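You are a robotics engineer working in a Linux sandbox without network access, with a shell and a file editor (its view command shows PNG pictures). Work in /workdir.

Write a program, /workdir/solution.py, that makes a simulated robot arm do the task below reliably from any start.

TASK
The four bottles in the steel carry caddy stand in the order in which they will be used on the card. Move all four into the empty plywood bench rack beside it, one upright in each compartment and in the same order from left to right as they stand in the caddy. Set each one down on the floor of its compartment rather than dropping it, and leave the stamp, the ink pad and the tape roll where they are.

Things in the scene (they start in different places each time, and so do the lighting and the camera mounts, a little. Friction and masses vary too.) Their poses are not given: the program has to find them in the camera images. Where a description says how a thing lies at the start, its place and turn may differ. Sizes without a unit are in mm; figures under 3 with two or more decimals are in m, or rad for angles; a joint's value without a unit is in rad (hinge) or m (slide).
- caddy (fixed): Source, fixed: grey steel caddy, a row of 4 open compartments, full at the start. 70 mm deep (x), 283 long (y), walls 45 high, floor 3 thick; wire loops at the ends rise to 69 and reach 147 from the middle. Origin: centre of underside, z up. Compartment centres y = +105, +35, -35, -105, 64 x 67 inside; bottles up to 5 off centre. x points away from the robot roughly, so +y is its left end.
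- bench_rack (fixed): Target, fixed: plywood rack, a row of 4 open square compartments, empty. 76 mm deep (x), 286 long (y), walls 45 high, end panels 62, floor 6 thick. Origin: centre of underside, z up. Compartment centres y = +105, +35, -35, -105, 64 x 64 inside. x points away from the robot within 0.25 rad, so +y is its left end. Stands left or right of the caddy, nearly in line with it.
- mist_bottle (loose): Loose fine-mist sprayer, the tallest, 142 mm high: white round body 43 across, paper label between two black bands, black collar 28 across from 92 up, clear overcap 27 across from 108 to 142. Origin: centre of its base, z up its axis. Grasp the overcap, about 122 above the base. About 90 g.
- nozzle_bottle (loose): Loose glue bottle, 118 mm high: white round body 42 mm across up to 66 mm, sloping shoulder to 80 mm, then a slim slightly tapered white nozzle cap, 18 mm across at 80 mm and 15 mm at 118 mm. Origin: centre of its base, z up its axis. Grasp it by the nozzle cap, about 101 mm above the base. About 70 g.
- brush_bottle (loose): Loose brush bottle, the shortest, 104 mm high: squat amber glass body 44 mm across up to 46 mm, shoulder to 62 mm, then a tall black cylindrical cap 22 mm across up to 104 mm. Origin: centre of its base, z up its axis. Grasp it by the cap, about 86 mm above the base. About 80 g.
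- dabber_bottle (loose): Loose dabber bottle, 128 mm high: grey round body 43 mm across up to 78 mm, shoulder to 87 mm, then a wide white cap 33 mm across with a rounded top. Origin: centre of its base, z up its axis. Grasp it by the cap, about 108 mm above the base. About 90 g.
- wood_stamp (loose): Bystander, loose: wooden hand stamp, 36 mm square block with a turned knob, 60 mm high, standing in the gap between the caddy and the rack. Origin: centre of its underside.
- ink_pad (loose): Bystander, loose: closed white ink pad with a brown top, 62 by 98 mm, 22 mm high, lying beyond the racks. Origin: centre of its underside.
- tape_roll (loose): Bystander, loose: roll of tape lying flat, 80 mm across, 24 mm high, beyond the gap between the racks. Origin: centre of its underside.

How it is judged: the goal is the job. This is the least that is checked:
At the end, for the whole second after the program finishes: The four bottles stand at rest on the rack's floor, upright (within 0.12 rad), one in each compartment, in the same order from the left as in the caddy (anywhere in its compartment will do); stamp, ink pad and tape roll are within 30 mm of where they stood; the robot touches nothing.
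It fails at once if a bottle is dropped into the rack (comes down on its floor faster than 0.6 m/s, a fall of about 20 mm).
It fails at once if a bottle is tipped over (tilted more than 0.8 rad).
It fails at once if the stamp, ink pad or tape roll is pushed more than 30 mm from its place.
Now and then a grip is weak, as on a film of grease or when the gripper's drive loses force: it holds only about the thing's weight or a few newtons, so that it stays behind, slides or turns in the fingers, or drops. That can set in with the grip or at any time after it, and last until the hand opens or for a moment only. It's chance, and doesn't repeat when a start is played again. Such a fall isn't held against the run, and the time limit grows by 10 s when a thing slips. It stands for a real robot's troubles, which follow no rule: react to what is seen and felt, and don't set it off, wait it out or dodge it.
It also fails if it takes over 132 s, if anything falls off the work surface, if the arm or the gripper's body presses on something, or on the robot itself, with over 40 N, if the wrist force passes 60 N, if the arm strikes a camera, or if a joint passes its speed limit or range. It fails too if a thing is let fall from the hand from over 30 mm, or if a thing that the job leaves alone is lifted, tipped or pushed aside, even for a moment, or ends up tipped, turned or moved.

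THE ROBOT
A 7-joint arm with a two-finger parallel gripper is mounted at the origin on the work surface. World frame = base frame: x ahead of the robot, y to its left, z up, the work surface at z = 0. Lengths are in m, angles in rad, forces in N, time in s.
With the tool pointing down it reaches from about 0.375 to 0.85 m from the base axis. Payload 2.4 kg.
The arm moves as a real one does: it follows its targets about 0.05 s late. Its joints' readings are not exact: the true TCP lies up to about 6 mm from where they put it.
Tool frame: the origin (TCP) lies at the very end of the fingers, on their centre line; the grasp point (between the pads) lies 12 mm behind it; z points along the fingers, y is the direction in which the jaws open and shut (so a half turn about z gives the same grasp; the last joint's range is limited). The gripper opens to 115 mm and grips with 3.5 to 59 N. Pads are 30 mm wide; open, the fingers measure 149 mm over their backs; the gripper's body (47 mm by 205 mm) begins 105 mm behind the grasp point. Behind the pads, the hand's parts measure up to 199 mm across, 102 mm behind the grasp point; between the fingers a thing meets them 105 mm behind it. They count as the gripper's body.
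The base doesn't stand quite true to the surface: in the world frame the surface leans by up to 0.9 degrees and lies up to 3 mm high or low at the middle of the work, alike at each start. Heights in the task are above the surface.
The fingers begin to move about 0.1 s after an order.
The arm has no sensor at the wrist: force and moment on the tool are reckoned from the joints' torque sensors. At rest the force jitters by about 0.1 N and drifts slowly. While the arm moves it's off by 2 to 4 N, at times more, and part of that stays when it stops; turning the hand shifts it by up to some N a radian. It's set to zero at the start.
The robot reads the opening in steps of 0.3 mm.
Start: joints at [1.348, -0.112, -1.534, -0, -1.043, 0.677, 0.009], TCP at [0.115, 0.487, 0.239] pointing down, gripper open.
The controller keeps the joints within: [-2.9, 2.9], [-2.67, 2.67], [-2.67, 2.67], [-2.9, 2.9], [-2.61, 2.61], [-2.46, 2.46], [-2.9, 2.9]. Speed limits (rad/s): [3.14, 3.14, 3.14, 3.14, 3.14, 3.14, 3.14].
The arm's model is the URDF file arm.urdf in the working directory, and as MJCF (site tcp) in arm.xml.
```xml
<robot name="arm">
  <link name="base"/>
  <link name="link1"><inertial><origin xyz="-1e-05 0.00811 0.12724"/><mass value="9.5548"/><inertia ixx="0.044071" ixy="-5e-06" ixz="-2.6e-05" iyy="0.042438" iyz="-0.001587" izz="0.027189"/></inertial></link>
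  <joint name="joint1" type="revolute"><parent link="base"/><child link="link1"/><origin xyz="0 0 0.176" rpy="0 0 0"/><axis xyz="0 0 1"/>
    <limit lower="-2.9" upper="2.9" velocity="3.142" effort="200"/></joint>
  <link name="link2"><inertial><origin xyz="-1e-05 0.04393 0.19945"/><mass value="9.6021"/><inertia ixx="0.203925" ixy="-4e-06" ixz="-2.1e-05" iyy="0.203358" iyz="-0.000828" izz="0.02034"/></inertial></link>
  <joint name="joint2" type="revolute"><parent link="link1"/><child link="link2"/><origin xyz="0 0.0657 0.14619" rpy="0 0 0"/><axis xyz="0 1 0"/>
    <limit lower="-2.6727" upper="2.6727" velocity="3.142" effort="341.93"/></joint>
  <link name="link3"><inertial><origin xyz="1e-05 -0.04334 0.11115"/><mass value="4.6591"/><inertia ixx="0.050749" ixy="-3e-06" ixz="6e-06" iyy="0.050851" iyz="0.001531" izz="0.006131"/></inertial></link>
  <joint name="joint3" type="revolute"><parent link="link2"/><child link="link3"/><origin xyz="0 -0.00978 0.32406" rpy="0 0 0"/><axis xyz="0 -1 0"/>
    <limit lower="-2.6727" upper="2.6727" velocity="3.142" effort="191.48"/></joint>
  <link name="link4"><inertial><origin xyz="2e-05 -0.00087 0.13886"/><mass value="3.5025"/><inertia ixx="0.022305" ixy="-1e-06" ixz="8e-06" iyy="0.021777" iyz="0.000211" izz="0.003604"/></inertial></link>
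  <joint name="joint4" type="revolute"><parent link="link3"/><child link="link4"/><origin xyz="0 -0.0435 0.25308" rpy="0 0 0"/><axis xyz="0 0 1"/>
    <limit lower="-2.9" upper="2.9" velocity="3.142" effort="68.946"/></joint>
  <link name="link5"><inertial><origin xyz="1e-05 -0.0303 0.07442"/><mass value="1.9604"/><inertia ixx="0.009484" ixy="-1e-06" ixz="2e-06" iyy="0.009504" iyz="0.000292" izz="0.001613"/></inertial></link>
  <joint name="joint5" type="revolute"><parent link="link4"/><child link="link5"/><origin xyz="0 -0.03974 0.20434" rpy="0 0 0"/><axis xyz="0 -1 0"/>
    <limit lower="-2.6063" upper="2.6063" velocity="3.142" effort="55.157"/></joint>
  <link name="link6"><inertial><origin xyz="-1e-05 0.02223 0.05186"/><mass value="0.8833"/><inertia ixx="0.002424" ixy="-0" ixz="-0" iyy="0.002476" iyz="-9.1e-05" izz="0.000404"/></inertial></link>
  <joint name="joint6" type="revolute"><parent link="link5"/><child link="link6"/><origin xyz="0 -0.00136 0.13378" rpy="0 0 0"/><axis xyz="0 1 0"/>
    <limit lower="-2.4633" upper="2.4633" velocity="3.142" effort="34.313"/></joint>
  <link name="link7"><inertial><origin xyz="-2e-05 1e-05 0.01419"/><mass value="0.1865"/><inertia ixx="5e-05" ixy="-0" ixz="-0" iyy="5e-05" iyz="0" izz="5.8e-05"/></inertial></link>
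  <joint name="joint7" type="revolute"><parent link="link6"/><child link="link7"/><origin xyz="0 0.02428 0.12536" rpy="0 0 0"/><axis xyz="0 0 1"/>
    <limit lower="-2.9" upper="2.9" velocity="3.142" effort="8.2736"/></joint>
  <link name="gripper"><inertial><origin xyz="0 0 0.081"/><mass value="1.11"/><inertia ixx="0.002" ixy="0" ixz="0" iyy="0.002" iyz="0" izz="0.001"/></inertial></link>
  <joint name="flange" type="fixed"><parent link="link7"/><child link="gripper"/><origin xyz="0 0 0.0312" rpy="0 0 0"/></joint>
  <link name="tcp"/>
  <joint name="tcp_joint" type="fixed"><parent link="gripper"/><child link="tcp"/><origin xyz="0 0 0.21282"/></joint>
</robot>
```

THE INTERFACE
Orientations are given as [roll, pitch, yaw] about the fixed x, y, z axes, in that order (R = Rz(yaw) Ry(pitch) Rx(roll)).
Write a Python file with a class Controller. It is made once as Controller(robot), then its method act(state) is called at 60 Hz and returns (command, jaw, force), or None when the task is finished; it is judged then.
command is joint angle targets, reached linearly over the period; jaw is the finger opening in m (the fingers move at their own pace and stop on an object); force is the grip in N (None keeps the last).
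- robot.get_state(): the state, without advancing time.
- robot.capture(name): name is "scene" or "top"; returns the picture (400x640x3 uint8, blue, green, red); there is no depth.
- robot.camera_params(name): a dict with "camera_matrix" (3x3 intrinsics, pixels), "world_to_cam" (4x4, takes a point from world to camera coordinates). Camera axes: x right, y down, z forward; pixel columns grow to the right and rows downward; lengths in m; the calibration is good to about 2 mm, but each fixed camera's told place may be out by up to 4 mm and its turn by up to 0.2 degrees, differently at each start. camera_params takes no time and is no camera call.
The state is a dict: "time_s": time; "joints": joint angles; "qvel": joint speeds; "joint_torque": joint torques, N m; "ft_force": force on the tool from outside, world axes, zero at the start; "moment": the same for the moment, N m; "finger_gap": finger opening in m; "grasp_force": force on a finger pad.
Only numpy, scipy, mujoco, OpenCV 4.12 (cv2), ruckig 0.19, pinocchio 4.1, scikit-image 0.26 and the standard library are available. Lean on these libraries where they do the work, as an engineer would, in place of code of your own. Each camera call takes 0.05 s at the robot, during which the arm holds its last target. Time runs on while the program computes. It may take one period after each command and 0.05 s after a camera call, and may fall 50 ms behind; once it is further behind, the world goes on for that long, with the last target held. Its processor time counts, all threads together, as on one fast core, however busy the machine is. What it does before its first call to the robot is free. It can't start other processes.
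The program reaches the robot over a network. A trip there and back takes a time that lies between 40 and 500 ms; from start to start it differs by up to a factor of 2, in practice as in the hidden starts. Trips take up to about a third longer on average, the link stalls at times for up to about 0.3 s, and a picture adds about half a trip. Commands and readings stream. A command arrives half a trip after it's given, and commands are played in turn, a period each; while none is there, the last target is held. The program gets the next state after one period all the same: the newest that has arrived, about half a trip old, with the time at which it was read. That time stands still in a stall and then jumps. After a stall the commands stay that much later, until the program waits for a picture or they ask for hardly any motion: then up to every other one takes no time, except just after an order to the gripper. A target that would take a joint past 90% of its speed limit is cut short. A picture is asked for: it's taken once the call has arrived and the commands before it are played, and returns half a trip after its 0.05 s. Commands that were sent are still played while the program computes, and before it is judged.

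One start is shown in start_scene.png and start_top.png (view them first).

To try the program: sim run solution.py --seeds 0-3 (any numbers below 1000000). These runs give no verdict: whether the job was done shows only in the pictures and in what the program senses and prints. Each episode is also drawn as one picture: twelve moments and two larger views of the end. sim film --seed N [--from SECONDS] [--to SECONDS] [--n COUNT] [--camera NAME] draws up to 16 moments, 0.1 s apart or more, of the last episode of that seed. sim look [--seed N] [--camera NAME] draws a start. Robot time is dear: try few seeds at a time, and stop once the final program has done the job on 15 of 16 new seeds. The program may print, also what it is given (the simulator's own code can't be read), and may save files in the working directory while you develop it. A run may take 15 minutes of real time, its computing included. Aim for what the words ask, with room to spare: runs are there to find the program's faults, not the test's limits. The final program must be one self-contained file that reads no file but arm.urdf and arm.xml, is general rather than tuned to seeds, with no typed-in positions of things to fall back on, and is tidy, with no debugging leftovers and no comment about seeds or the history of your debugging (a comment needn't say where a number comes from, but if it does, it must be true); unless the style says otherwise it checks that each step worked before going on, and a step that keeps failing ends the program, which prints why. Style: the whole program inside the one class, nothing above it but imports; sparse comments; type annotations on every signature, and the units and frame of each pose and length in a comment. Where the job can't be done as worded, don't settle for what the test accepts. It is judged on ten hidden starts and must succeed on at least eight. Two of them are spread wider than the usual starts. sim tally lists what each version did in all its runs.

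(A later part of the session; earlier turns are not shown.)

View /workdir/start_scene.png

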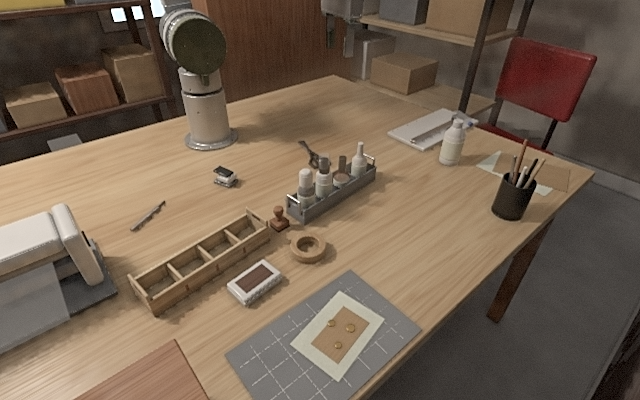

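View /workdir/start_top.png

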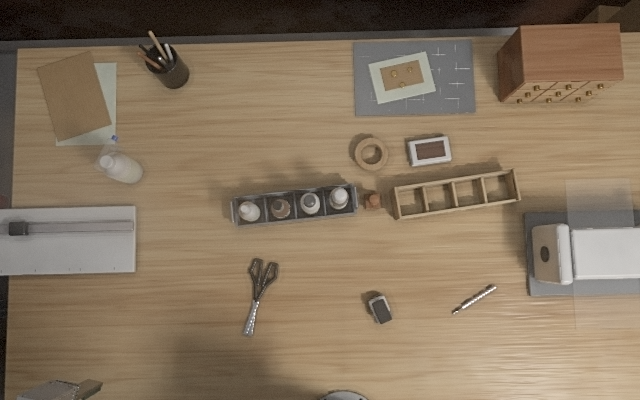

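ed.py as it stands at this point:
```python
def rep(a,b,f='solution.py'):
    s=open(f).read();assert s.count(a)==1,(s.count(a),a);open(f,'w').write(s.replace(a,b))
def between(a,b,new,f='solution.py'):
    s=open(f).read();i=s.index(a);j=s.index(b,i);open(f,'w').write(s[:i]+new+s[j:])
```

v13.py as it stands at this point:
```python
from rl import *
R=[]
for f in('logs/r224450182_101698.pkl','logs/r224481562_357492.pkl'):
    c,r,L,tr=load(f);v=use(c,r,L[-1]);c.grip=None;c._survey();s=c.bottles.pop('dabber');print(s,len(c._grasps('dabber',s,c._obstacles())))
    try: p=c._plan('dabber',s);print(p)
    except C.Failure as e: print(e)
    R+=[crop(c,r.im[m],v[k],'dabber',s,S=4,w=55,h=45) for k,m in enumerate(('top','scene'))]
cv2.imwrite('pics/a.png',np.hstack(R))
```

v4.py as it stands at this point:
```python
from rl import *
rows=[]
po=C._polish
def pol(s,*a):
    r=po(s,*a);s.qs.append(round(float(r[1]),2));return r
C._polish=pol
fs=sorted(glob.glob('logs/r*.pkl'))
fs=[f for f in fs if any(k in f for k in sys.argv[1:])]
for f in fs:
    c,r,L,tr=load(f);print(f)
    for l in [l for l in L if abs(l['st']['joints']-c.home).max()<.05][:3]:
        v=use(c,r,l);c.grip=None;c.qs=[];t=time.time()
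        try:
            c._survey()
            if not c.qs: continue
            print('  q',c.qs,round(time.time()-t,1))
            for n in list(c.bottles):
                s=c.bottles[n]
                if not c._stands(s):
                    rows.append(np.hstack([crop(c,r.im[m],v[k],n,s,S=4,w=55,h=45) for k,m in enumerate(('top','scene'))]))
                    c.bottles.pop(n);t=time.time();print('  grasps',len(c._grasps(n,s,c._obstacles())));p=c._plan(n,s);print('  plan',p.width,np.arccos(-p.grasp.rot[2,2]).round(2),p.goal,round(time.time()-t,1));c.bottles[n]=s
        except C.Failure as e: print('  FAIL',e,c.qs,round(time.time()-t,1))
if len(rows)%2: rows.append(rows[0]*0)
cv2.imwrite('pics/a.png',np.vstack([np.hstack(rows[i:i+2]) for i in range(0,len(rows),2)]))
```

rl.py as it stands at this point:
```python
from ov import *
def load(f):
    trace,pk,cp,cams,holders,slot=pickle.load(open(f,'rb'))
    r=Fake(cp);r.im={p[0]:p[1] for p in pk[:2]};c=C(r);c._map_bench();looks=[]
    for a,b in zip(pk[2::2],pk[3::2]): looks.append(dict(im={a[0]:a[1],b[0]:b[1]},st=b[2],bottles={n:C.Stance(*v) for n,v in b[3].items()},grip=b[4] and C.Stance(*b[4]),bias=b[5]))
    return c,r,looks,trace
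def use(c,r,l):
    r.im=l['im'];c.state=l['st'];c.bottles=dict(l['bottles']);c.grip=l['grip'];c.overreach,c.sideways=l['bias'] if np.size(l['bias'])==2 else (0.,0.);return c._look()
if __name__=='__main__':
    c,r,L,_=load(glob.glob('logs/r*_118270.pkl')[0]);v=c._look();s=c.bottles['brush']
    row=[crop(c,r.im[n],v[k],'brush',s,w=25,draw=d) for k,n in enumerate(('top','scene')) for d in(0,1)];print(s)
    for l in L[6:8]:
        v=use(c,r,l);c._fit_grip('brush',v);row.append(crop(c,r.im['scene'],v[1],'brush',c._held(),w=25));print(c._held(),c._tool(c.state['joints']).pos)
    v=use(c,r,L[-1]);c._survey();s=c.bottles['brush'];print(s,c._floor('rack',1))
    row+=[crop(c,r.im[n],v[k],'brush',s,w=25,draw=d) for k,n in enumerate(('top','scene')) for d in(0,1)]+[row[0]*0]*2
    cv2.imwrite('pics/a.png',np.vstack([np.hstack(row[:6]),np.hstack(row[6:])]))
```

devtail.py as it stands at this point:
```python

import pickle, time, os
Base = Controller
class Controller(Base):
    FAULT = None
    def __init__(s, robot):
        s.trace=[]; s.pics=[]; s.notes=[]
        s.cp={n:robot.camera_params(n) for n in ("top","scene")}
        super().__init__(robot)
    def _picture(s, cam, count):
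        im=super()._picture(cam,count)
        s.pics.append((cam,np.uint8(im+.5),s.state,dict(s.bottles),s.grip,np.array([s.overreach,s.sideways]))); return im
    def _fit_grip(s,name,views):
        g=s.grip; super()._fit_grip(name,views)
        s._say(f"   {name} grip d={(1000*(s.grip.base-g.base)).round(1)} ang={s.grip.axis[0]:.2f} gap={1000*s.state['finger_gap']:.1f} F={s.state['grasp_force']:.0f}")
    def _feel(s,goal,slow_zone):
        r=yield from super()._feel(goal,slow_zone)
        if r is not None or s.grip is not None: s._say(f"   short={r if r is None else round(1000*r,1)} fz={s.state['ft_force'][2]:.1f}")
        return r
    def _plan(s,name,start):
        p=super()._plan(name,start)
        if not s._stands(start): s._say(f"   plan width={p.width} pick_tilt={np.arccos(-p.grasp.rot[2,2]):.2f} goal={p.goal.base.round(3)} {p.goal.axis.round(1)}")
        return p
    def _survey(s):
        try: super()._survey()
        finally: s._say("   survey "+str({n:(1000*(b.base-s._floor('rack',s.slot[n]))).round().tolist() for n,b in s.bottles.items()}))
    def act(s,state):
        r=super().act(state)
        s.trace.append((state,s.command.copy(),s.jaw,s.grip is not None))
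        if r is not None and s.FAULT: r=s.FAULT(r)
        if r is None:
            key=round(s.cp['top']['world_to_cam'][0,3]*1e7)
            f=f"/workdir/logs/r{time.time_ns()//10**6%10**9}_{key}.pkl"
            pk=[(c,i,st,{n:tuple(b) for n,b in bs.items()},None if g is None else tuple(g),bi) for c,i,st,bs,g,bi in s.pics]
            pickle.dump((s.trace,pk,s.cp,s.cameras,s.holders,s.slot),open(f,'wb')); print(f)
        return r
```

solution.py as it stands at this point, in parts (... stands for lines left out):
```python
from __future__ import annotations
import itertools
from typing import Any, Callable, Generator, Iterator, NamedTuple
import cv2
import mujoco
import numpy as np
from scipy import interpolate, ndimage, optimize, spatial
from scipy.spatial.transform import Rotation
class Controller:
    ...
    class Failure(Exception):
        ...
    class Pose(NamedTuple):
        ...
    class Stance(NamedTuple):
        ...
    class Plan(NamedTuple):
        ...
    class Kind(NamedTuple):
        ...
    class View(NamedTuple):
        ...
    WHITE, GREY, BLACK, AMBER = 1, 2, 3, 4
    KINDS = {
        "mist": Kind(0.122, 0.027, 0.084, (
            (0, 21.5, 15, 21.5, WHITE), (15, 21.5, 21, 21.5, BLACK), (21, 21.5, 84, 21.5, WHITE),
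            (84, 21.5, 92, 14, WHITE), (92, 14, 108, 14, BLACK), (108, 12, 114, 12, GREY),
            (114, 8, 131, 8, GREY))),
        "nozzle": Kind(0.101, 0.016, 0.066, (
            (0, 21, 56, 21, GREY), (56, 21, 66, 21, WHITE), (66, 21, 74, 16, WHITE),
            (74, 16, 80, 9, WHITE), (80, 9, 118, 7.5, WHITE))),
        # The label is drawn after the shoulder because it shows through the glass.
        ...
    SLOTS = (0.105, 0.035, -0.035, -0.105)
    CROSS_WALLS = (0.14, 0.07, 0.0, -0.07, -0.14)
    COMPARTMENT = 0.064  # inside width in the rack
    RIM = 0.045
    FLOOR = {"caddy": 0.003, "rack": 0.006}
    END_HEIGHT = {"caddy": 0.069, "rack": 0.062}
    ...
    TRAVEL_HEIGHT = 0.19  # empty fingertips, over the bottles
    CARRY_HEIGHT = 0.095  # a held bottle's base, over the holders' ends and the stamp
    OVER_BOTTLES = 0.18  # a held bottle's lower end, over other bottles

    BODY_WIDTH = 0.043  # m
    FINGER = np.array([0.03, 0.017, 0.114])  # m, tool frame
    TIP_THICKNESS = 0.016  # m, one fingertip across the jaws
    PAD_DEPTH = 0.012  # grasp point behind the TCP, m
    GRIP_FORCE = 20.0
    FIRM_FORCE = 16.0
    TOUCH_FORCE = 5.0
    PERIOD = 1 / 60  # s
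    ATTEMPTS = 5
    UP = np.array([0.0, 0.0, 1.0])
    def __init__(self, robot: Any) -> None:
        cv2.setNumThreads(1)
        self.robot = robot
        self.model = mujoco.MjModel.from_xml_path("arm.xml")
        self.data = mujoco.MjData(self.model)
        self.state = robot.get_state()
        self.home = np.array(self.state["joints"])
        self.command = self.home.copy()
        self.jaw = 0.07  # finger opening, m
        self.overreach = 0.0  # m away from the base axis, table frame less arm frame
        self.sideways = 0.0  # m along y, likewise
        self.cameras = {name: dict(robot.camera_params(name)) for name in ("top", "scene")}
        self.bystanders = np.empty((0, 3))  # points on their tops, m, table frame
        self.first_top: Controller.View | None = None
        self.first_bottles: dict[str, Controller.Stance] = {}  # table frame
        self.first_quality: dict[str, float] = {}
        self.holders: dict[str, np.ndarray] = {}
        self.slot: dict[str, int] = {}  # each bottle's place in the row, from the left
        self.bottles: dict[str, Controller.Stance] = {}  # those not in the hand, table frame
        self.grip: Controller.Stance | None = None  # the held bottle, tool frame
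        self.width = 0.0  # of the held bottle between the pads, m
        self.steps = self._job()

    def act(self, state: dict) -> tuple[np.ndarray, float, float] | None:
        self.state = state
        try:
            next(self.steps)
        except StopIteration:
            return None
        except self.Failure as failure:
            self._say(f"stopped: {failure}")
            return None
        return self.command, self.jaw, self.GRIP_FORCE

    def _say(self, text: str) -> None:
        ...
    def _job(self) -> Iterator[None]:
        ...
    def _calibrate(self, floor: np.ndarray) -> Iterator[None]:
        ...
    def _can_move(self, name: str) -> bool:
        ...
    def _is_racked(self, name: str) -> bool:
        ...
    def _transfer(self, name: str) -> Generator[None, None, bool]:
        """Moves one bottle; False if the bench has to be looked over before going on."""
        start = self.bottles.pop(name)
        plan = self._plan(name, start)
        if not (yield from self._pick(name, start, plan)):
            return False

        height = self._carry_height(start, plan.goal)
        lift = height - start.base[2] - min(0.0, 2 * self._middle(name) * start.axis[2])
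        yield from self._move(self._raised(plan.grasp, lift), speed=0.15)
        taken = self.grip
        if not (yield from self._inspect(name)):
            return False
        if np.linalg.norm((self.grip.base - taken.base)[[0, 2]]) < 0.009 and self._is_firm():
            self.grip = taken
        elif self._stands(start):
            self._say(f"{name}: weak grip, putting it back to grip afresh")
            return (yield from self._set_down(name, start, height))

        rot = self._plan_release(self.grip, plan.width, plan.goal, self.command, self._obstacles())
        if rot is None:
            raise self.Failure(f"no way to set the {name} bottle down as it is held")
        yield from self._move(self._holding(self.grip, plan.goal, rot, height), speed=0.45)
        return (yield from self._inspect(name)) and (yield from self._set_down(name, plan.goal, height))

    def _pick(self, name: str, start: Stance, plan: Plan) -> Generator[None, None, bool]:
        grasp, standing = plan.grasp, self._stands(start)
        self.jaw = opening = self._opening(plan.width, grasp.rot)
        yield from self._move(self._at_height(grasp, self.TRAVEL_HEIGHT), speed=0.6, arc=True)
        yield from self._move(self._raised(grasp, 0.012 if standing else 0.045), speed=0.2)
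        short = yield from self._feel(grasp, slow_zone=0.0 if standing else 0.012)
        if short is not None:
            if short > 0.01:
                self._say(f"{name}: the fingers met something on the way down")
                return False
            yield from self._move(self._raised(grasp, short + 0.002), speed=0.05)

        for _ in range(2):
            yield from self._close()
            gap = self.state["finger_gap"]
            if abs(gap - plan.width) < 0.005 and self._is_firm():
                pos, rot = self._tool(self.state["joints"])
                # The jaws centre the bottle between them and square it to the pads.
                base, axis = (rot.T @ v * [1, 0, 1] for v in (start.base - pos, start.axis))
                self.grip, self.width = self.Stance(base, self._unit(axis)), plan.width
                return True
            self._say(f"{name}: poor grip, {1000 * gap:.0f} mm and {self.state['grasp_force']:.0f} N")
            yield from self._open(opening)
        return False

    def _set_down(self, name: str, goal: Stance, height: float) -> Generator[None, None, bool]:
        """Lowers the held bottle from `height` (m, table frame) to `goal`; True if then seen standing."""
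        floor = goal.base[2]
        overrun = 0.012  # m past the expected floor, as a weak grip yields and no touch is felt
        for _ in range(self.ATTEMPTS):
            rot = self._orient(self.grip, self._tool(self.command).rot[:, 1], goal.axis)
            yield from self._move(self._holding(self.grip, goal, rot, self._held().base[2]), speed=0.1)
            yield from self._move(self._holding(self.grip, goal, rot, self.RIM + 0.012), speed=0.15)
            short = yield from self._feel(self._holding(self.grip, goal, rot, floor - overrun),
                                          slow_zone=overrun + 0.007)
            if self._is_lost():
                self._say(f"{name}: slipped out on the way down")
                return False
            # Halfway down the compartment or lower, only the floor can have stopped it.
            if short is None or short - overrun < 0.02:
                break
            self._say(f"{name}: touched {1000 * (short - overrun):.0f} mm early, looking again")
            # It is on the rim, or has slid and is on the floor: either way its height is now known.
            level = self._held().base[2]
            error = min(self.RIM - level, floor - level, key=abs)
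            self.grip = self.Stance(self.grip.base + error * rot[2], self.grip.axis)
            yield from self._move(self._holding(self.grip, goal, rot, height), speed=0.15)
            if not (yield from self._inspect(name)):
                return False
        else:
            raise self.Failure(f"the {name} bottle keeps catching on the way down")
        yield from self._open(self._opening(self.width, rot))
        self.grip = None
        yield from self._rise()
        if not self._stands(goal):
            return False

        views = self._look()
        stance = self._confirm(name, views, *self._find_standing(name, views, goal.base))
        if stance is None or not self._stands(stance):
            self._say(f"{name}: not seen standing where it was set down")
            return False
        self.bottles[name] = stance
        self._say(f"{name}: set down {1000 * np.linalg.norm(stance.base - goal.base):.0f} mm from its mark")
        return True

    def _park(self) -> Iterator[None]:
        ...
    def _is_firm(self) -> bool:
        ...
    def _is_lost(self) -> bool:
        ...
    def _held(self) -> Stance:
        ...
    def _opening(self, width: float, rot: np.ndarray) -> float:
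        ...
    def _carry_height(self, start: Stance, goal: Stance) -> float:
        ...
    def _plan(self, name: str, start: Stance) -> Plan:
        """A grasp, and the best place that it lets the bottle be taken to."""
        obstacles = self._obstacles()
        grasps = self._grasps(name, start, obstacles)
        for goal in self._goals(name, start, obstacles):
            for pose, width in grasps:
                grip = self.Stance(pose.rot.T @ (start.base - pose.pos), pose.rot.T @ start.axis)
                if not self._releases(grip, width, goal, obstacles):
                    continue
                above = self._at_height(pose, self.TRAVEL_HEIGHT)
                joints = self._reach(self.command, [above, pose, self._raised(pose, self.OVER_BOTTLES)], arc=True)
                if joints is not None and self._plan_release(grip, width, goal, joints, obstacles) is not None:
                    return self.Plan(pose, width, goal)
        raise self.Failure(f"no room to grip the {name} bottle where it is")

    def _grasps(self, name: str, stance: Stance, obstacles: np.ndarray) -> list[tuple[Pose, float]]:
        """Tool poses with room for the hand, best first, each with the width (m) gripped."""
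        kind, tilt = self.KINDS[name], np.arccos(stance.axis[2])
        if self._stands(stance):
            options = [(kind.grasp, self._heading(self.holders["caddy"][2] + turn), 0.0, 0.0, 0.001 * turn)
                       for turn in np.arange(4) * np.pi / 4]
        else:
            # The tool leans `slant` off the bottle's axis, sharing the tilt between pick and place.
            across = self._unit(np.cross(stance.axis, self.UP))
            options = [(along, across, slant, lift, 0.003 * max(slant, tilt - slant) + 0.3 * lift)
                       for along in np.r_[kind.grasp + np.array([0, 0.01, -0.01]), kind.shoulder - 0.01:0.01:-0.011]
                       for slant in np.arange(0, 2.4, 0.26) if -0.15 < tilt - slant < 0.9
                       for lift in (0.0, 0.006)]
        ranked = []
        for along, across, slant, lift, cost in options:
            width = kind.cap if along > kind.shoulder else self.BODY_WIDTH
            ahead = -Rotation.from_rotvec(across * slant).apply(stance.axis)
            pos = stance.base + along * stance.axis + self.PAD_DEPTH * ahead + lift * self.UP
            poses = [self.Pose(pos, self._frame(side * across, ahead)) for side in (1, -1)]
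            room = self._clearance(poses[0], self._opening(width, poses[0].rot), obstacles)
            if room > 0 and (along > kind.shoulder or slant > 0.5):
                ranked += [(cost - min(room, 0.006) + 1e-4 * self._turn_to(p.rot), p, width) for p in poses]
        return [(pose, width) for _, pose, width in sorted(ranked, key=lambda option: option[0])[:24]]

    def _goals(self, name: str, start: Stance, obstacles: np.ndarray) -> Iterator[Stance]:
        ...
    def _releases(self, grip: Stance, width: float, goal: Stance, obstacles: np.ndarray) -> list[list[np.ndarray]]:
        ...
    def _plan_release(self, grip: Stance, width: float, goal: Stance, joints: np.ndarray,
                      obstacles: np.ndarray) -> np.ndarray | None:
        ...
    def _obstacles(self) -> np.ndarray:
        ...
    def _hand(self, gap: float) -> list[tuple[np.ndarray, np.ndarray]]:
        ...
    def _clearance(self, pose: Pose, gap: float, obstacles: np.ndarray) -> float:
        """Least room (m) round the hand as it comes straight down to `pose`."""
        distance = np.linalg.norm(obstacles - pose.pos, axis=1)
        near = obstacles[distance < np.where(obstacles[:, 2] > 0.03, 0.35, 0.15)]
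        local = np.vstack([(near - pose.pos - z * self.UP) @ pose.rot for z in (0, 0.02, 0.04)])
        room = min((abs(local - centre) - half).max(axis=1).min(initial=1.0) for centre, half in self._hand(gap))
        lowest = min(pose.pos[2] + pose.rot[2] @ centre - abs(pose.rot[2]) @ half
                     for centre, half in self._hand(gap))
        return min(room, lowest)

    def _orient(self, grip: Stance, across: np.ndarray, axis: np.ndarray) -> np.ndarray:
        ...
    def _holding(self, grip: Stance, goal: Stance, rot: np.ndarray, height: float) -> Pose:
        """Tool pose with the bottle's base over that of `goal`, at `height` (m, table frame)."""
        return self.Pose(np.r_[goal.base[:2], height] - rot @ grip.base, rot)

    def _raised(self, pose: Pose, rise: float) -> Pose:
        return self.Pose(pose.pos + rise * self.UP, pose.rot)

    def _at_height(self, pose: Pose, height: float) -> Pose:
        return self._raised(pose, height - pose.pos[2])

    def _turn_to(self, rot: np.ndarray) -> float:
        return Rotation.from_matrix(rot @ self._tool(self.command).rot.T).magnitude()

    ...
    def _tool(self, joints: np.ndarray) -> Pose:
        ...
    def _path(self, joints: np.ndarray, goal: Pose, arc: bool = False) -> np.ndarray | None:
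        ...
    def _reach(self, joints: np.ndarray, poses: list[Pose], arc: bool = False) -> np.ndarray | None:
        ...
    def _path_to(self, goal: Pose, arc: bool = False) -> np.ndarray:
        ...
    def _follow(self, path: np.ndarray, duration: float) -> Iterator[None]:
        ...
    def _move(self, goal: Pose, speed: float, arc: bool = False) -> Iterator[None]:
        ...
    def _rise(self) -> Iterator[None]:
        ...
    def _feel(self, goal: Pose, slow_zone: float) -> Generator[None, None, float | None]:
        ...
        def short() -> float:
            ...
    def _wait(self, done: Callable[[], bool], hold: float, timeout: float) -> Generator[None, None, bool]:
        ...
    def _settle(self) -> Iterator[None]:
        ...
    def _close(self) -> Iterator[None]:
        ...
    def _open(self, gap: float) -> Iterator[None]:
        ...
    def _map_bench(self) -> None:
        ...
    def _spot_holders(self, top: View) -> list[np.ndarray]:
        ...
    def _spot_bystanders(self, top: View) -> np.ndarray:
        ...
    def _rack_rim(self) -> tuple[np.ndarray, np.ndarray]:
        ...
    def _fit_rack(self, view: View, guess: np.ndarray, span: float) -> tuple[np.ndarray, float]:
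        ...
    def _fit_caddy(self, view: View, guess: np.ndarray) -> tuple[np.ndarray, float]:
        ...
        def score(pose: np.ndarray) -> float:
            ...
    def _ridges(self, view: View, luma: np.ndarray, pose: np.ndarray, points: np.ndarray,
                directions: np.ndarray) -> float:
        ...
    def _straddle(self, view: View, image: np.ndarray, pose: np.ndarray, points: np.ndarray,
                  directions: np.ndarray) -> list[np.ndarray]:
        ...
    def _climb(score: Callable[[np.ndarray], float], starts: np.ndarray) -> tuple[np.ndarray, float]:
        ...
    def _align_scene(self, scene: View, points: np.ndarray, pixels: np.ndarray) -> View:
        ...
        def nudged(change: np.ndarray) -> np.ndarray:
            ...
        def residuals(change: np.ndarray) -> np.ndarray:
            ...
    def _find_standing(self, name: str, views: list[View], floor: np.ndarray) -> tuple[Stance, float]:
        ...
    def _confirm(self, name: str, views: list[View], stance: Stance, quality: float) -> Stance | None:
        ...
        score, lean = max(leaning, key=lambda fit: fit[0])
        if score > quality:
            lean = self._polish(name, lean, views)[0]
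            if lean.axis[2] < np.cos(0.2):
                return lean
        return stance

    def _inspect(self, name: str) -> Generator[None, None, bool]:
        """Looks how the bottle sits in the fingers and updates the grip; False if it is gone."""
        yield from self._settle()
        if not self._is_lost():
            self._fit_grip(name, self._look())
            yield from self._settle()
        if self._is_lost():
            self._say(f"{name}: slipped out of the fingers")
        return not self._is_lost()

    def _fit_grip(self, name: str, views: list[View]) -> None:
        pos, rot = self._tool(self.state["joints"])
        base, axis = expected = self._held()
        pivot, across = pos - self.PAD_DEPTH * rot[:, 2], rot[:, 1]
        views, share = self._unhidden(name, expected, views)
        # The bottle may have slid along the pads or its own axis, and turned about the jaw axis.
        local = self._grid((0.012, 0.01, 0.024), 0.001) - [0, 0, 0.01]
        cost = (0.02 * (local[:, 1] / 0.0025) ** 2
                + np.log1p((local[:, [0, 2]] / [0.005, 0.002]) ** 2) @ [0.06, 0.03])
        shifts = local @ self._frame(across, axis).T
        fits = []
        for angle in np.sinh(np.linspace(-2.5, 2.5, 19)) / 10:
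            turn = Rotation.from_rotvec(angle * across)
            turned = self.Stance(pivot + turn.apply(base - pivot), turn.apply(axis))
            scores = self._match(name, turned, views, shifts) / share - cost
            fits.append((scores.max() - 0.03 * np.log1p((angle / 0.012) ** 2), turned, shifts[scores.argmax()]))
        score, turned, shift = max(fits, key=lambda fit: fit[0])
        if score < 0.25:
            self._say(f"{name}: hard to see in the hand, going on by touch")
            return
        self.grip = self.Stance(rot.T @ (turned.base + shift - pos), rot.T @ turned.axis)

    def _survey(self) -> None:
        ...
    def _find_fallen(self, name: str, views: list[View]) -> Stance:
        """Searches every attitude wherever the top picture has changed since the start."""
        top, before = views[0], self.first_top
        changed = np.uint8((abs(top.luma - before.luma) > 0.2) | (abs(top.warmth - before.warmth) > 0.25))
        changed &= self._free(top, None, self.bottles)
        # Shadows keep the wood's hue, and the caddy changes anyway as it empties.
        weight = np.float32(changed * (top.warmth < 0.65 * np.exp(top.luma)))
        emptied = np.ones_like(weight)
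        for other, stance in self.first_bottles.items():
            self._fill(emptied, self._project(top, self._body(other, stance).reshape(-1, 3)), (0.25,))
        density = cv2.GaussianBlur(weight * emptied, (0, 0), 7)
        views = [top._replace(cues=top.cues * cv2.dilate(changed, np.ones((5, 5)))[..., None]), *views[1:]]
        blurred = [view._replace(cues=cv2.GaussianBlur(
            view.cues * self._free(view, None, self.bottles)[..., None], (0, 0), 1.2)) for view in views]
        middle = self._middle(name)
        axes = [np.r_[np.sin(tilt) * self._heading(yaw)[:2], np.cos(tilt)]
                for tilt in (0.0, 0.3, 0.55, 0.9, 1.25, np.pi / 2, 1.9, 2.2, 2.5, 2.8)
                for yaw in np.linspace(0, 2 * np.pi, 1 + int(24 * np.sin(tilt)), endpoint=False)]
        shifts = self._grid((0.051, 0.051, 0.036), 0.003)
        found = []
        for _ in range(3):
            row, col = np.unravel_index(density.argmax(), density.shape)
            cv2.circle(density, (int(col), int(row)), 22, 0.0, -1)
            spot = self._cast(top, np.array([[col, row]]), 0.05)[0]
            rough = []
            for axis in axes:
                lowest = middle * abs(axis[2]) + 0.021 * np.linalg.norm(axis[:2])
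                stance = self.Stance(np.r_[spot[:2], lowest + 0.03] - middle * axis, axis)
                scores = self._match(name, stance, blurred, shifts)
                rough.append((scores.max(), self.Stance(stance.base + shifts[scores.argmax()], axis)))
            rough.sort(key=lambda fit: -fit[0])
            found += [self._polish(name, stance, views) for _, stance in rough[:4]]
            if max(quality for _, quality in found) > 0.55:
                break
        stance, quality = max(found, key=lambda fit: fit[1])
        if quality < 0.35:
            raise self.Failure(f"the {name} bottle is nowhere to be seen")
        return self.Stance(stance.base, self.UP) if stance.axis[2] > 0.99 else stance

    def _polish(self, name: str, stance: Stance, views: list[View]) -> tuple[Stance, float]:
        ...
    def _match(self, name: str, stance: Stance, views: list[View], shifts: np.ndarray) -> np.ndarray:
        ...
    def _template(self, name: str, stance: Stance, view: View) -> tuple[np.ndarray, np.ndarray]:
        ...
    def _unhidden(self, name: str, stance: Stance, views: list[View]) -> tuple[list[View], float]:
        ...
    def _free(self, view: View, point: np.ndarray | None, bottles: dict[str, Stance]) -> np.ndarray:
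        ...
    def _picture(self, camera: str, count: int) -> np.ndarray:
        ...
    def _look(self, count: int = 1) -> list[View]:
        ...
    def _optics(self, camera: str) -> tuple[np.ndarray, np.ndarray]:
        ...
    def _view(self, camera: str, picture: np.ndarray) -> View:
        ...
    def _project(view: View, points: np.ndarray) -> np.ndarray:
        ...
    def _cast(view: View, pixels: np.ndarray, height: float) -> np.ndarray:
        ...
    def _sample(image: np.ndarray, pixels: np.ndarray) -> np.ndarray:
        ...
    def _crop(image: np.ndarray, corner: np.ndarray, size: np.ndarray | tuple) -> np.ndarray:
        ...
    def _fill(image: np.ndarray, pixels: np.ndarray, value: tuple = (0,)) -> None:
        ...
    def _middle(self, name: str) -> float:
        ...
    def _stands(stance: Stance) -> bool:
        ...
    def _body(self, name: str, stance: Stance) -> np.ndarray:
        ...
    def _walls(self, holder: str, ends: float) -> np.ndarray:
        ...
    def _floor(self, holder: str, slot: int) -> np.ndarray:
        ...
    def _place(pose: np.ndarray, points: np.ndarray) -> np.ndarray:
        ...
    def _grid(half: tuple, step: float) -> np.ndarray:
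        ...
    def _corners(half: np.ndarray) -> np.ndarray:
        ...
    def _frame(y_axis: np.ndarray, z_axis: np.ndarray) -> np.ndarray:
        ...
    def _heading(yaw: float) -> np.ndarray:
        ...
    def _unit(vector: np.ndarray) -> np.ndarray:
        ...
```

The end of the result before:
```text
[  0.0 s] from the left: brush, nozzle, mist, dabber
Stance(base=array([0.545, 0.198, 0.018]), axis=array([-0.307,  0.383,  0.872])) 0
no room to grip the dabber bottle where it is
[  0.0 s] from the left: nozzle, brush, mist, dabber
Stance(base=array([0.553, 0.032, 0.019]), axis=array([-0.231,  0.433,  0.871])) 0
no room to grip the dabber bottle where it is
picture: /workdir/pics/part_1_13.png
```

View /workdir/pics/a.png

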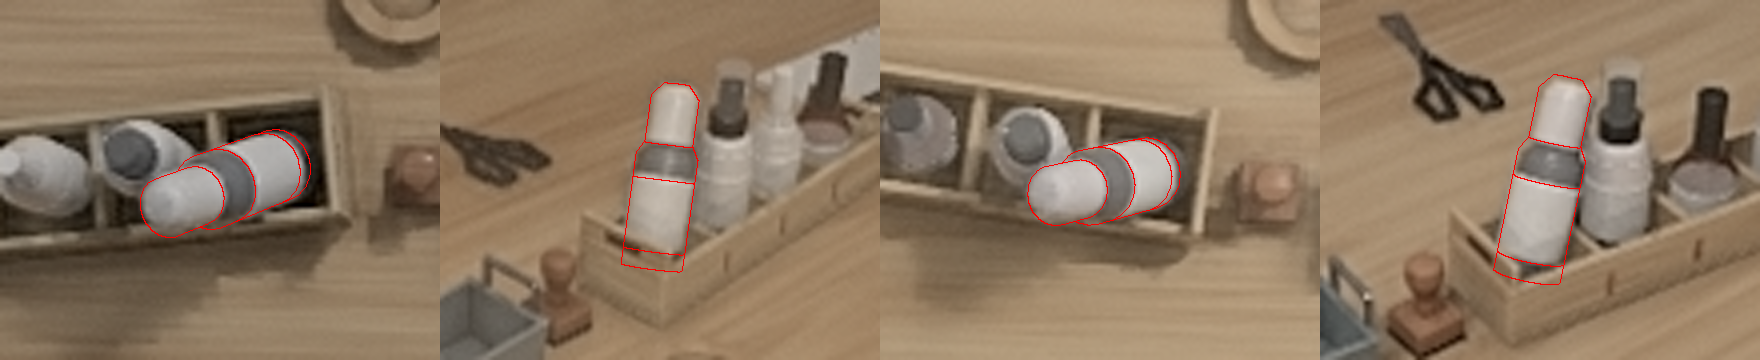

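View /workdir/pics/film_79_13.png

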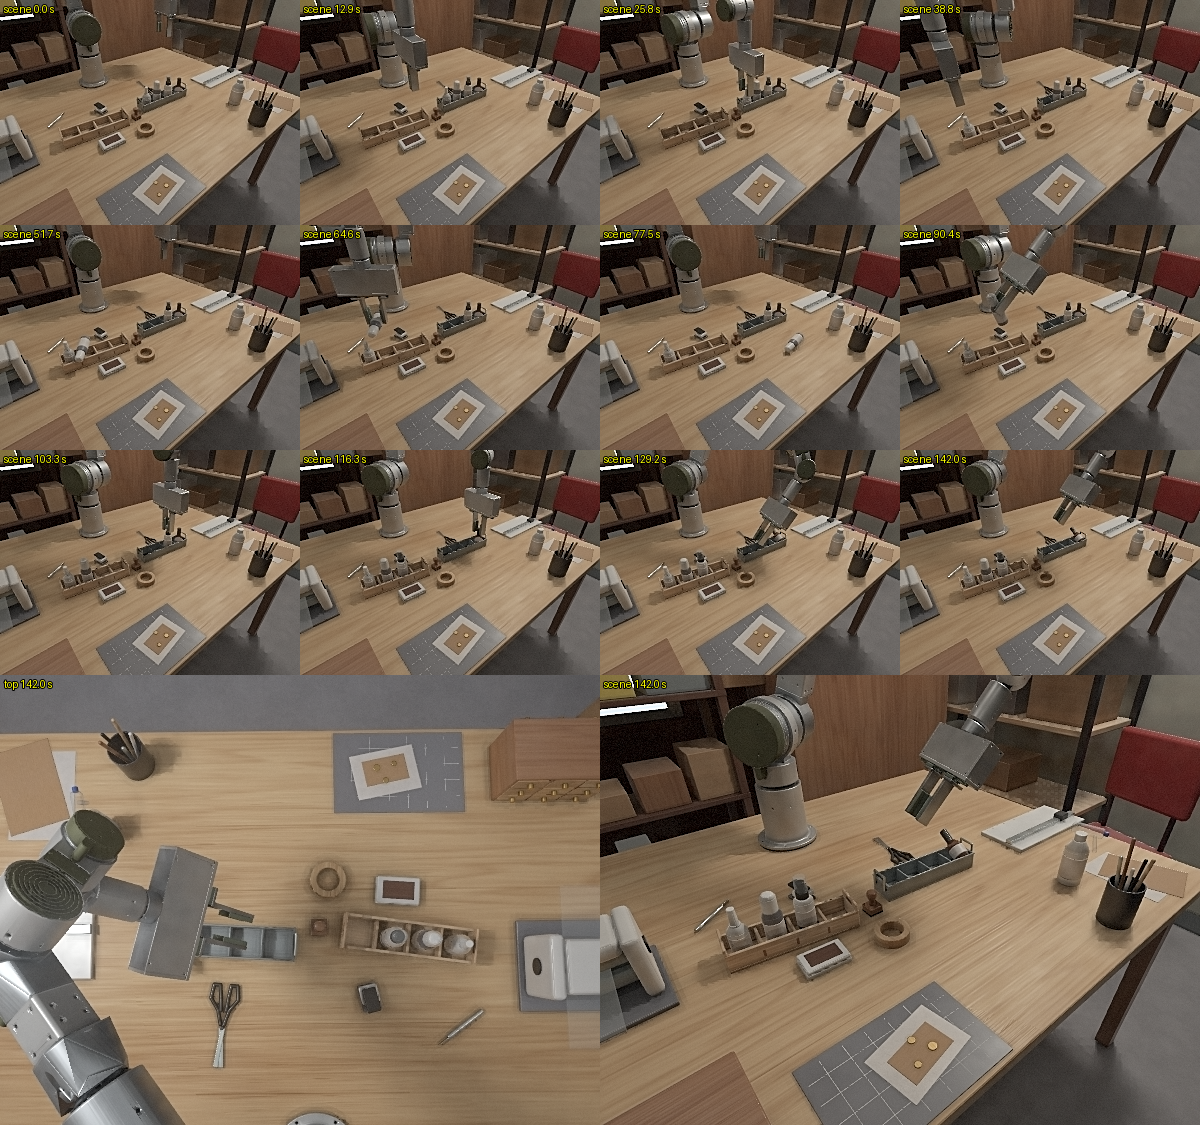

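```bash
cd /workdir; export OMP_NUM_THREADS=1 OPENBLAS_NUM_THREADS=1; python - <<'E'
from ed import *
rep('''                       for lift in (0.0, 0.006)]
''','''                       for lift in (0.0, 0.006)]
            if tilt < 0.8:
                options += [(kind.grasp, Rotation.from_rotvec(spin * stance.axis).apply(across), 0.0, 0.0, 0.003)
                            for spin in np.arange(1, 12) * np.pi / 12]
''')
rep('''        yield from self._move(self._at_height(grasp, self.TRAVEL_HEIGHT), speed=0.6, arc=True)
        yield from self._move(self._raised(grasp, 0.012 if standing else 0.045), speed=0.2)
''','''        near = self._backed(grasp, 0.012 if standing else self.APPROACH)
        yield from self._move(self._at_height(near, self.TRAVEL_HEIGHT), speed=0.6, arc=True)
        yield from self._move(near, speed=0.2)
''')
rep("self._move(self._raised(grasp, short + 0.002), speed=0.05)","self._move(self._backed(grasp, short + 0.002), speed=0.05)")
rep('''                above = self._at_height(pose, self.TRAVEL_HEIGHT)
                joints = self._reach(self.command, [above, pose, self._raised(pose, self.OVER_BOTTLES)], arc=True)
''','''                near = self._backed(pose, self.APPROACH)
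                joints = self._reach(self.command, [self._at_height(near, self.TRAVEL_HEIGHT), near, pose,
                                                    self._raised(pose, self.OVER_BOTTLES)], arc=True)
''')
rep('''    def _at_height(''','''    def _backed(self, pose: Pose, distance: float) -> Pose:
        """The pose drawn back by `distance` (m) along the fingers."""
        return self.Pose(pose.pos - distance * pose.rot[:, 2], pose.rot)

    def _at_height(''')
rep('''    PAD_DEPTH = 0.012''','''    APPROACH = 0.045  # m along the fingers to a fallen bottle
    PAD_DEPTH = 0.012''')
rep('''as it comes straight down to `pose`."""''','''at `pose` with opening `gap` (m), and on its way there and back."""''')
rep('''        local = np.vstack([(near - pose.pos - z * self.UP) @ pose.rot for z in (0, 0.02, 0.04)])
''','''        way = [self._raised(p, rise).pos for p in (pose, self._backed(pose, self.APPROACH)) for rise in (0, 0.025)]
        local = np.vstack([(near - pos) @ pose.rot for pos in way])
''')
rep('''        self.steps = self._job()''','''        self.last_hold = self.home  # joint angles when a bottle was last in the fingers
        self.steps = self._job()''')
rep('''        self.state = state
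        try:''','''        self.state = state
        if self.grip is not None and not self._is_lost():
            self.last_hold = state["joints"]
        try:''')
between("        # Shadows keep the wood","        views = [top._replace",'''        # Shadows keep the wood's hue, the caddy changes anyway as it empties, and bottles fall close by.
        weight = np.ones_like(top.luma)
        for other, stance in self.first_bottles.items():
            self._fill(weight, self._project(top, self._body(other, stance).reshape(-1, 3)), (0.3,))
        col, row = self._project(top, self._tool(self.last_hold).pos * [1, 1, 0])
        rows, cols = np.indices(weight.shape)
        weight /= 1 + np.hypot(rows - row, cols - col) / 60
        density = cv2.GaussianBlur(weight * changed * (top.warmth < 0.65 * np.exp(top.luma)), (0, 0), 7)
''')
rep("        for _ in range(3):\n            row, col","        for _ in range(4):\n            row, col")
rep("for _, quality in found) > 0.55:","for _, quality in found) > 0.68:")
rep("if quality < 0.35:","if quality < 0.5:")
rep("        if r is None:\n","        if r is None or (state['time_s']>131 and not hasattr(s,'sv')):\n            s.sv=1\n",'devtail.py')
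E
python v13.py;  python v4.py r222873897 r222901683 r223019435 r223466802 r224481562 | grep -v "^\[  0"
cat > fault.py <<'E'

Dev = Controller
class Controller(Dev):
    "Spoils the believed grip or opens the hand, to exercise the recovery."
    def __init__(s, robot):
        super().__init__(robot); s.done=set(); s.left=0; s.cur=None
        s.frac=np.random.default_rng(abs(round(s.cp['top']['world_to_cam'][0,3]*1e7))).uniform(0.0,1.0)
    def _transfer(s,name):
        s.cur=name; s.y0=s.bottles[name].base[1]; s.y1=s._floor('rack',s.slot[name])[1]
        s.nth=sum(s._is_racked(n) for n in s.bottles); s.looks=0
        return (yield from super()._transfer(name))
    def spoil(s,d,what):
        s.done.add(s.nth); s.grip=s.grip._replace(base=s.grip.base+d); s._say("   INJECT "+what)
    def _pick(s,name,start,plan):
        if s.nth==0 and 0 not in s.done:
            plan=plan._replace(grasp=s._raised(plan.grasp,0.014)); ok=yield from super()._pick(name,start,plan)
            s.spoil([0,0,-.014],"held 14 mm higher than believed"); return ok
        return (yield from super()._pick(name,start,plan))
    def _inspect(s,name):
        s.looks+=1
        if s.nth==1 and s.looks==2 and 1 not in s.done: s.spoil([0,0,-.015],"unseen slide of 15 mm")
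        ok=yield from super()._inspect(name)
        if s.nth==2 and s.looks==2 and 2 not in s.done: s.spoil([0,.015,0] if s.frac>.5 else [.015,0,0],"15 mm aiming error")
        return ok
    def FAULT(s,r):
        if s.cur and s.grip is not None and s.nth==3 and 3 not in s.done:
            p=s._tool(s.command).pos; u=(p[1]-s.y0)/(s.y1-s.y0); z=p[2]-s.grip.base[2]
            if u>(0.995 if s.frac>.5 else -1) and z>0.09: s.done.add(3); s.left=14; s._say(f"   INJECT drop {s.cur} u={u:.2f}")
        if s.left:
            s.left-=1; return r[0],s.width+.003,r[2]
        return r
E
cat solution.py devtail.py > dev.py; cat dev.py fault.py > devf.py; time sim run devf.py --seeds 13-15
```

```text
[  0.0 s] from the left: brush, nozzle, mist, dabber
Stance(base=array([0.545, 0.198, 0.018]), axis=array([-0.307,  0.383,  0.872])) 6
Plan(grasp=Pose(pos=array([0.516, 0.235, 0.101]), rot=array([[-0.403, -0.862,  0.307],
       [-0.882,  0.276, -0.383],
       [ 0.245, -0.425, -0.872]])), width=0.033, goal=Stance(base=array([0.547, 0.196, 0.006]), axis=array([0., 0., 1.])))
[  0.0 s] from the left: nozzle, brush, mist, dabber
Stance(base=array([0.553, 0.032, 0.019]), axis=array([-0.231,  0.433,  0.871])) 6
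Plan(grasp=Pose(pos=array([0.531, 0.074, 0.102]), rot=array([[-0.746, -0.625,  0.231],
       [-0.654,  0.62 , -0.433],
       [ 0.127, -0.474, -0.871]])), width=0.033, goal=Stance(base=array([0.554, 0.032, 0.006]), axis=array([0., 0., 1.])))
logs/r222873897_404799.pkl
[ 49.5 s] mist: found at [0.606 0.039 0.023], tilted 1.56 rad
  q [0.9, 0.9, 0.6, 0.65] 5.0
  grasps 6
  plan 0.027 0.78 Stance(base=array([ 0.571, -0.146,  0.006]), axis=array([0., 0., 1.])) 0.4
logs/r222901683_276813.pkl
[ 61.2 s] brush: found at [ 0.351 -0.169  0.023], tilted 1.60 rad
  q [0.8, 0.86, 0.44, 0.51] 5.0
  grasps 24
  plan 0.043 0.04 Stance(base=array([0.662, 0.277, 0.021]), axis=array([ 0.308, -0.951,  0.   ])) 0.7
logs/r223019435_108962.pkl
[ 63.9 s] brush: found at [ 0.559 -0.119  0.106], tilted 2.27 rad
  q [0.76, 0.73, 0.73, 0.59] 5.2
  grasps 24
  plan 0.043 0.71 Stance(base=array([0.384, 0.368, 0.021]), axis=array([ 0.606, -0.795,  0.   ])) 0.4
[ 83.0 s] brush: found at [ 0.559 -0.119  0.106], tilted 2.27 rad
  q [0.76, 0.74, 0.72, 0.63] 5.6
  grasps 24
  plan 0.043 0.71 Stance(base=array([0.384, 0.368, 0.021]), axis=array([ 0.606, -0.795,  0.   ])) 0.4
logs/r223466802_404799.pkl
[ 44.0 s] mist: found at [0.535 0.038 0.036], tilted 1.74 rad
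  q [0.84, 0.82, 0.72, 0.6] 5.0
  grasps 24
  plan 0.043 0.7 Stance(base=array([ 0.571, -0.146,  0.006]), axis=array([0., 0., 1.])) 0.6
logs/r224481562_357492.pkl
[ 48.8 s] brush: found at [0.56  0.085 0.022], tilted 0.90 rad
  q [0.73, 0.73, 0.51, 0.61] 4.5
  grasps 24
  plan 0.022 0.38 Stance(base=array([0.573, 0.171, 0.006]), axis=array([0., 0., 1.])) 0.3
seed 13: ran (96.79 s, 3.77 s of it while the program computed)
  peaks (forces smoothed over 0.04 s; joint_speed as a share of its limit): {'wrist_N': 16.72, 'joint_speed': 0.51}
  printed:
    [  0.0 s] from the left: brush, mist, dabber, nozzle
    [  9.3 s]    short=27.3 fz=0.4
    [ 12.1 s]    short=23.6 fz=-0.1
    [ 13.8 s] the arm is off the cameras by [7.7 2.5] mm
    [ 17.4 s]    INJECT held 14 mm higher than believed
    [ 18.7 s]    nozzle grip d=[-0. -1. 13.] ang=0.00 gap=14.5 F=20
    [ 19.1 s] nozzle: weak grip, putting it back to grip afresh
    [ 22.9 s]    short=18.0 fz=9.8
    [ 24.0 s] nozzle: set down 3 mm from its mark
    [ 28.4 s]    nozzle grip d=[ 0.  1. -0.] ang=0.00 gap=15.6 F=20
    [ 30.6 s]    nozzle grip d=[-5.  2. -0.] ang=0.00 gap=15.6 F=20
    [ 35.3 s]    short=10.1 fz=8.3
    [ 36.5 s] nozzle: set down 2 mm from its mark
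    [ 42.3 s]    dabber grip d=[ 0.  1. -1.] ang=0.00 gap=32.3 F=20
    [ 44.3 s]    INJECT unseen slide of 15 mm
    [ 44.5 s]    dabber grip d=[-2. -1. 10.] ang=0.00 gap=32.3 F=20
    [ 48.9 s]    short=15.3 fz=14.6
    [ 50.1 s] dabber: set down 0 mm from its mark
    [ 55.7 s]    mist grip d=[-0.  1.  0.] ang=0.00 gap=26.6 F=20
    [ 57.9 s]    mist grip d=[-3.  2. -2.] ang=0.00 gap=26.6 F=20
    [ 58.3 s]    INJECT 15 mm aiming error
    [ 61.0 s]    short=45.3 fz=13.5
    [ 61.0 s] mist: touched 33 mm early, looking again
    [ 61.8 s]    mist grip d=[-15.2  -2.    1.3] ang=0.03 gap=26.6 F=20
    [ 66.3 s]    short=17.1 fz=11.3
    [ 67.4 s] mist: set down 2 mm from its mark
    [ 72.8 s]    INJECT drop brush u=-0.00
    [ 73.2 s] brush: hard to see in the hand, going on by touch
    [ 73.2 s]    brush grip d=[0. 0. 0.] ang=0.00 gap=24.9 F=0
    [ 73.7 s] brush: slipped out of the fingers
    [ 75.9 s]    survey {'mist': [-1.0, -3.0, 0.0], 'nozzle': [1.0, -3.0, 0.0], 'brush': [-5.0, 375.0, -3.0], 'dabber': [0.0, 0.0, 0.0]}
    [ 82.7 s]    brush grip d=[-0. -1.  2.] ang=0.00 gap=21.4 F=20
    [ 84.9 s]    brush grip d=[-3. -1. -0.] ang=0.00 gap=21.4 F=20
    [ 89.5 s]    short=10.3 fz=8.4
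    [ 90.8 s] brush: set down 1 mm from its mark
    [ 93.9 s]    survey {'mist': [-1.0, -3.0, 0.0], 'nozzle': [1.0, -3.0, 0.0], 'brush': [0.0, 0.0, 0.0], 'dabber': [0.0, 0.0, 0.0]}
    [ 93.9 s] done: all four bottles stand in the rack in order
    /workdir/logs/r224881892_364666.pkl
seed 14: ran (82.13 s, 2.44 s of it while the program computed)
  peaks (forces smoothed over 0.04 s; joint_speed as a share of its limit): {'wrist_N': 12.06, 'joint_speed': 0.5}
  printed:
    [  0.0 s] from the left: brush, nozzle, mist, dabber
    [  8.7 s]    short=23.0 fz=3.7
    [ 11.7 s]    short=23.5 fz=-0.4
    [ 13.5 s] the arm is off the cameras by [2.5 3.8] mm
    [ 17.1 s]    INJECT held 14 mm higher than believed
    [ 18.2 s]    brush grip d=[-0. -1. 11.] ang=0.00 gap=20.8 F=20
    [ 18.7 s] brush: weak grip, putting it back to grip afresh
    [ 23.1 s]    short=14.9 fz=11.0
    [ 24.3 s] brush: set down 1 mm from its mark
    [ 29.1 s]    brush grip d=[-1.  1. -0.] ang=0.00 gap=21.4 F=20
    [ 31.4 s]    brush grip d=[-2.  0. -1.] ang=0.00 gap=21.4 F=20
    [ 36.1 s]    short=14.3 fz=7.7
    [ 37.4 s] brush: set down 2 mm from its mark
    [ 43.3 s]    nozzle grip d=[-0.  0. -1.] ang=-0.00 gap=15.6 F=20
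    [ 45.3 s]    INJECT unseen slide of 15 mm
    [ 45.6 s]    nozzle grip d=[-3. -0. 13.] ang=-0.00 gap=15.6 F=20
    [ 49.9 s]    short=15.4 fz=6.6
    [ 51.1 s] nozzle: set down 1 mm from its mark
    [ 56.9 s]    mist grip d=[-1.  0. -1.] ang=0.00 gap=26.6 F=20
    [ 59.1 s]    mist grip d=[-1. -1. -5.] ang=0.00 gap=26.6 F=20
    [ 59.6 s]    INJECT 15 mm aiming error
    [ 62.0 s]    short=57.3 fz=10.8
    [ 62.0 s] mist: touched 45 mm early, looking again
    [ 62.8 s]    mist grip d=[-12.  -6.  -0.] ang=0.00 gap=26.6 F=20
    [ 67.7 s]    short=12.2 fz=9.5
    [ 68.7 s] mist: set down 8 mm from its mark
    [ 74.3 s]    dabber grip d=[-1.  1. -0.] ang=0.00 gap=32.3 F=20
    [ 76.3 s]    INJECT drop dabber u=1.00
    [ 76.6 s]    dabber grip d=[-1. -1. 30.] ang=0.00 gap=35.9 F=0
    [ 77.0 s] dabber: slipped out of the fingers
    [ 79.2 s]    survey {'mist': [8.0, -8.0, 0.0], 'nozzle': [-1.0, -1.0, 0.0], 'brush': [-1.0, 2.0, 0.0], 'dabber': [-1.0, 6.0, 0.0]}
    [ 79.2 s] done: all four bottles stand in the rack in order
    /workdir/logs/r224851067_101698.pkl
seed 15: ran (90.12 s, 2.4 s of it while the program computed)
  peaks (forces smoothed over 0.04 s; joint_speed as a share of its limit): {'wrist_N': 24.48, 'joint_speed': 0.51}
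  printed:
    [  0.0 s] from the left: nozzle, brush, mist, dabber
    [  9.9 s]    short=23.7 fz=7.3
    [ 13.1 s]    short=22.0 fz=3.8
    [ 14.8 s] the arm is off the cameras by [3.9 1.5] mm
    [ 18.2 s]    INJECT held 14 mm higher than believed
    [ 19.4 s]    nozzle grip d=[-1.  0. 12.] ang=0.00 gap=14.5 F=20
    [ 19.8 s] nozzle: weak grip, putting it back to grip afresh
    [ 24.4 s]    short=13.9 fz=18.5
    [ 25.6 s] nozzle: not seen standing where it was set down
    [ 28.7 s]    survey {'mist': [-41.0, -373.0, -3.0], 'nozzle': [-45.0, -372.0, -3.0], 'brush': [-43.0, -371.0, -3.0], 'dabber': [-44.0, -371.0, -3.0]}
    [ 35.4 s] nozzle: poor grip, 16 mm and 14 N
    [ 37.9 s]    nozzle grip d=[-1. -1.  1.] ang=-0.00 gap=15.6 F=20
    [ 40.0 s]    nozzle grip d=[-2. -1.  0.] ang=-0.00 gap=15.6 F=20
    [ 44.6 s]    short=13.8 fz=13.2
    [ 45.8 s] nozzle: set down 2 mm from its mark
    [ 51.5 s]    brush grip d=[-1. -0. -0.] ang=0.00 gap=21.4 F=20
    [ 53.6 s]    INJECT unseen slide of 15 mm
    [ 53.8 s]    brush grip d=[-1. -2. 14.] ang=0.00 gap=21.4 F=20
    [ 58.3 s]    short=14.8 fz=12.6
    [ 59.7 s] brush: set down 2 mm from its mark
    [ 65.5 s]    mist grip d=[ 0.  0. -1.] ang=0.00 gap=26.6 F=20
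    [ 67.9 s]    mist grip d=[-2. -0. -1.] ang=0.00 gap=26.6 F=20
    [ 68.3 s]    INJECT 15 mm aiming error
    [ 71.0 s]    short=49.9 fz=10.0
    [ 71.0 s] mist: touched 38 mm early, looking again
    [ 71.8 s]    mist grip d=[-10.  -2.   6.] ang=0.00 gap=26.6 F=20
    [ 75.5 s]    short=44.9 fz=21.2
    [ 75.5 s] mist: touched 33 mm early, looking again
    [ 76.3 s]    mist grip d=[-1. -1.  6.] ang=0.00 gap=26.6 F=20
    [ 79.2 s]    short=45.0 fz=16.2
    [ 79.2 s] mist: touched 33 mm early, looking again
    [ 80.2 s]    mist grip d=[ 1. -0.  6.] ang=0.00 gap=26.6 F=20
    [ 83.5 s]    short=45.0 fz=18.0
    [ 83.5 s] mist: touched 33 mm early, looking again
    [ 84.4 s]    mist grip d=[ 1. -1.  5.] ang=0.00 gap=26.6 F=20
    [ 87.4 s]    short=45.8 fz=17.2
    [ 87.4 s] mist: touched 34 mm early, looking again
    [ 88.3 s]    mist grip d=[ 1. -1.  5.] ang=0.00 gap=26.6 F=20
    [ 88.7 s] stopped: the mist bottle keeps catching on the way down
    /workdir/logs/r224879237_357492.pkl
seed 13 drawn, picture: /workdir/pics/film_82_13.png
seed 14 drawn, picture: /workdir/pics/film_82_14.png
seed 15 drawn, picture: /workdir/pics/film_82_15.png
3 run

real	2m50.059s
user	0m0.035s
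sys	0m0.004s
```

```bash
cd /workdir; export OMP_NUM_THREADS=1 OPENBLAS_NUM_THREADS=1; python - <<'E'
from ed import *
rep('''            if not (yield from self._inspect(name)):
                return False
        else:''','''            if not (yield from self._inspect(name, height_known=True)):
                return False
        else:''')
rep("def _inspect(self, name: str) ->","def _inspect(self, name: str, height_known: bool = False) ->")
rep("self._fit_grip(name, self._look())","self._fit_grip(name, self._look(), height_known)")
rep("def _fit_grip(self, name: str, views: list[View]) -> None:","def _fit_grip(self, name: str, views: list[View], height_known: bool) -> None:")
between("        local = self._grid((0.012, 0.01, 0.024)","        shifts = local @",'''        # One camera alone mistakes distance for height, so a height found by touch is kept.
        if height_known:
            local = self._grid((0.018, 0.018, 0), 0.001)
            cost = 0.02 * (np.linalg.norm(local, axis=1) / 0.01) ** 2
        else:
            local = self._grid((0.012, 0.01, 0.024), 0.001) - [0, 0, 0.01]
            cost = (0.02 * (local[:, 1] / 0.0025) ** 2
                    + np.log1p((local[:, [0, 2]] / [0.005, 0.002]) ** 2) @ [0.06, 0.03])
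''')
rep("def _fit_grip(s,name,views):\n        g=s.grip; super()._fit_grip(name,views)","def _fit_grip(s,name,views,k):\n        g=s.grip; super()._fit_grip(name,views,k)",'devtail.py')
rep("def _inspect(s,name):","def _inspect(s,name,height_known=False):",'fault.py');rep("super()._inspect(name)","super()._inspect(name,height_known)",'fault.py')
E
cat > v14.py <<'E'
from rl import *
for f,t0,t1 in(('logs/r224879237_357492.pkl',66,90),('logs/r224851067_101698.pkl',58,64),('logs/r224881892_364666.pkl',57,63)):
    c,r,L,tr=load(f)
    for l in L:
        if t0<l['st']['time_s']<t1:
            for k in(False,True):
                v=use(c,r,l);c._fit_grip('mist',v,k);print(round(l['st']['time_s'],1),k,(c._held().base-c._floor('rack',c.slot['mist']))*1000,c.grip.axis[0].round(2))
E
python v14.py
```

```text
[  0.0 s] from the left: nozzle, brush, mist, dabber
67.9 False [-0.248  2.352 90.274] 0.0
67.9 True [-2.095  3.612 89.274] 0.0
71.8 False [ 3.319  9.449 83.139] 0.0
71.8 True [10.436  2.426 89.141] 0.0
76.3 False [ 1.063 -0.267 83.173] 0.0
76.3 True [ 9.171 -7.424 89.176] 0.0
80.2 False [ 0.4   -0.783 83.631] 0.0
80.2 True [ 8.364 -8.937 89.638] 0.0
84.4 False [ 1.338 -0.877 84.61 ] 0.0
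84.4 True [ 8.449 -7.904 89.615] 0.0
88.3 False [ 1.753 -1.016 84.988] 0.0
88.3 True [ 8.861 -8.039 90.002] 0.0
[  0.0 s] from the left: brush, nozzle, mist, dabber
59.1 False [ 0.02   0.792 94.274] 0.0
59.1 True [-6.047  9.111 89.275] 0.0
62.8 False [ 4.504 12.692 89.279] 0.0
62.8 True [ 6.611 11.944 89.279] 0.0
[  0.0 s] from the left: brush, mist, dabber, nozzle
57.9 False [-1.899  4.571 91.328] 0.0
57.9 True [-4.733  5.975 89.329] 0.0
61.8 False [ 4.14  14.888 87.796] 0.03
61.8 True [ 7.798 12.137 89.088] 0.0
```

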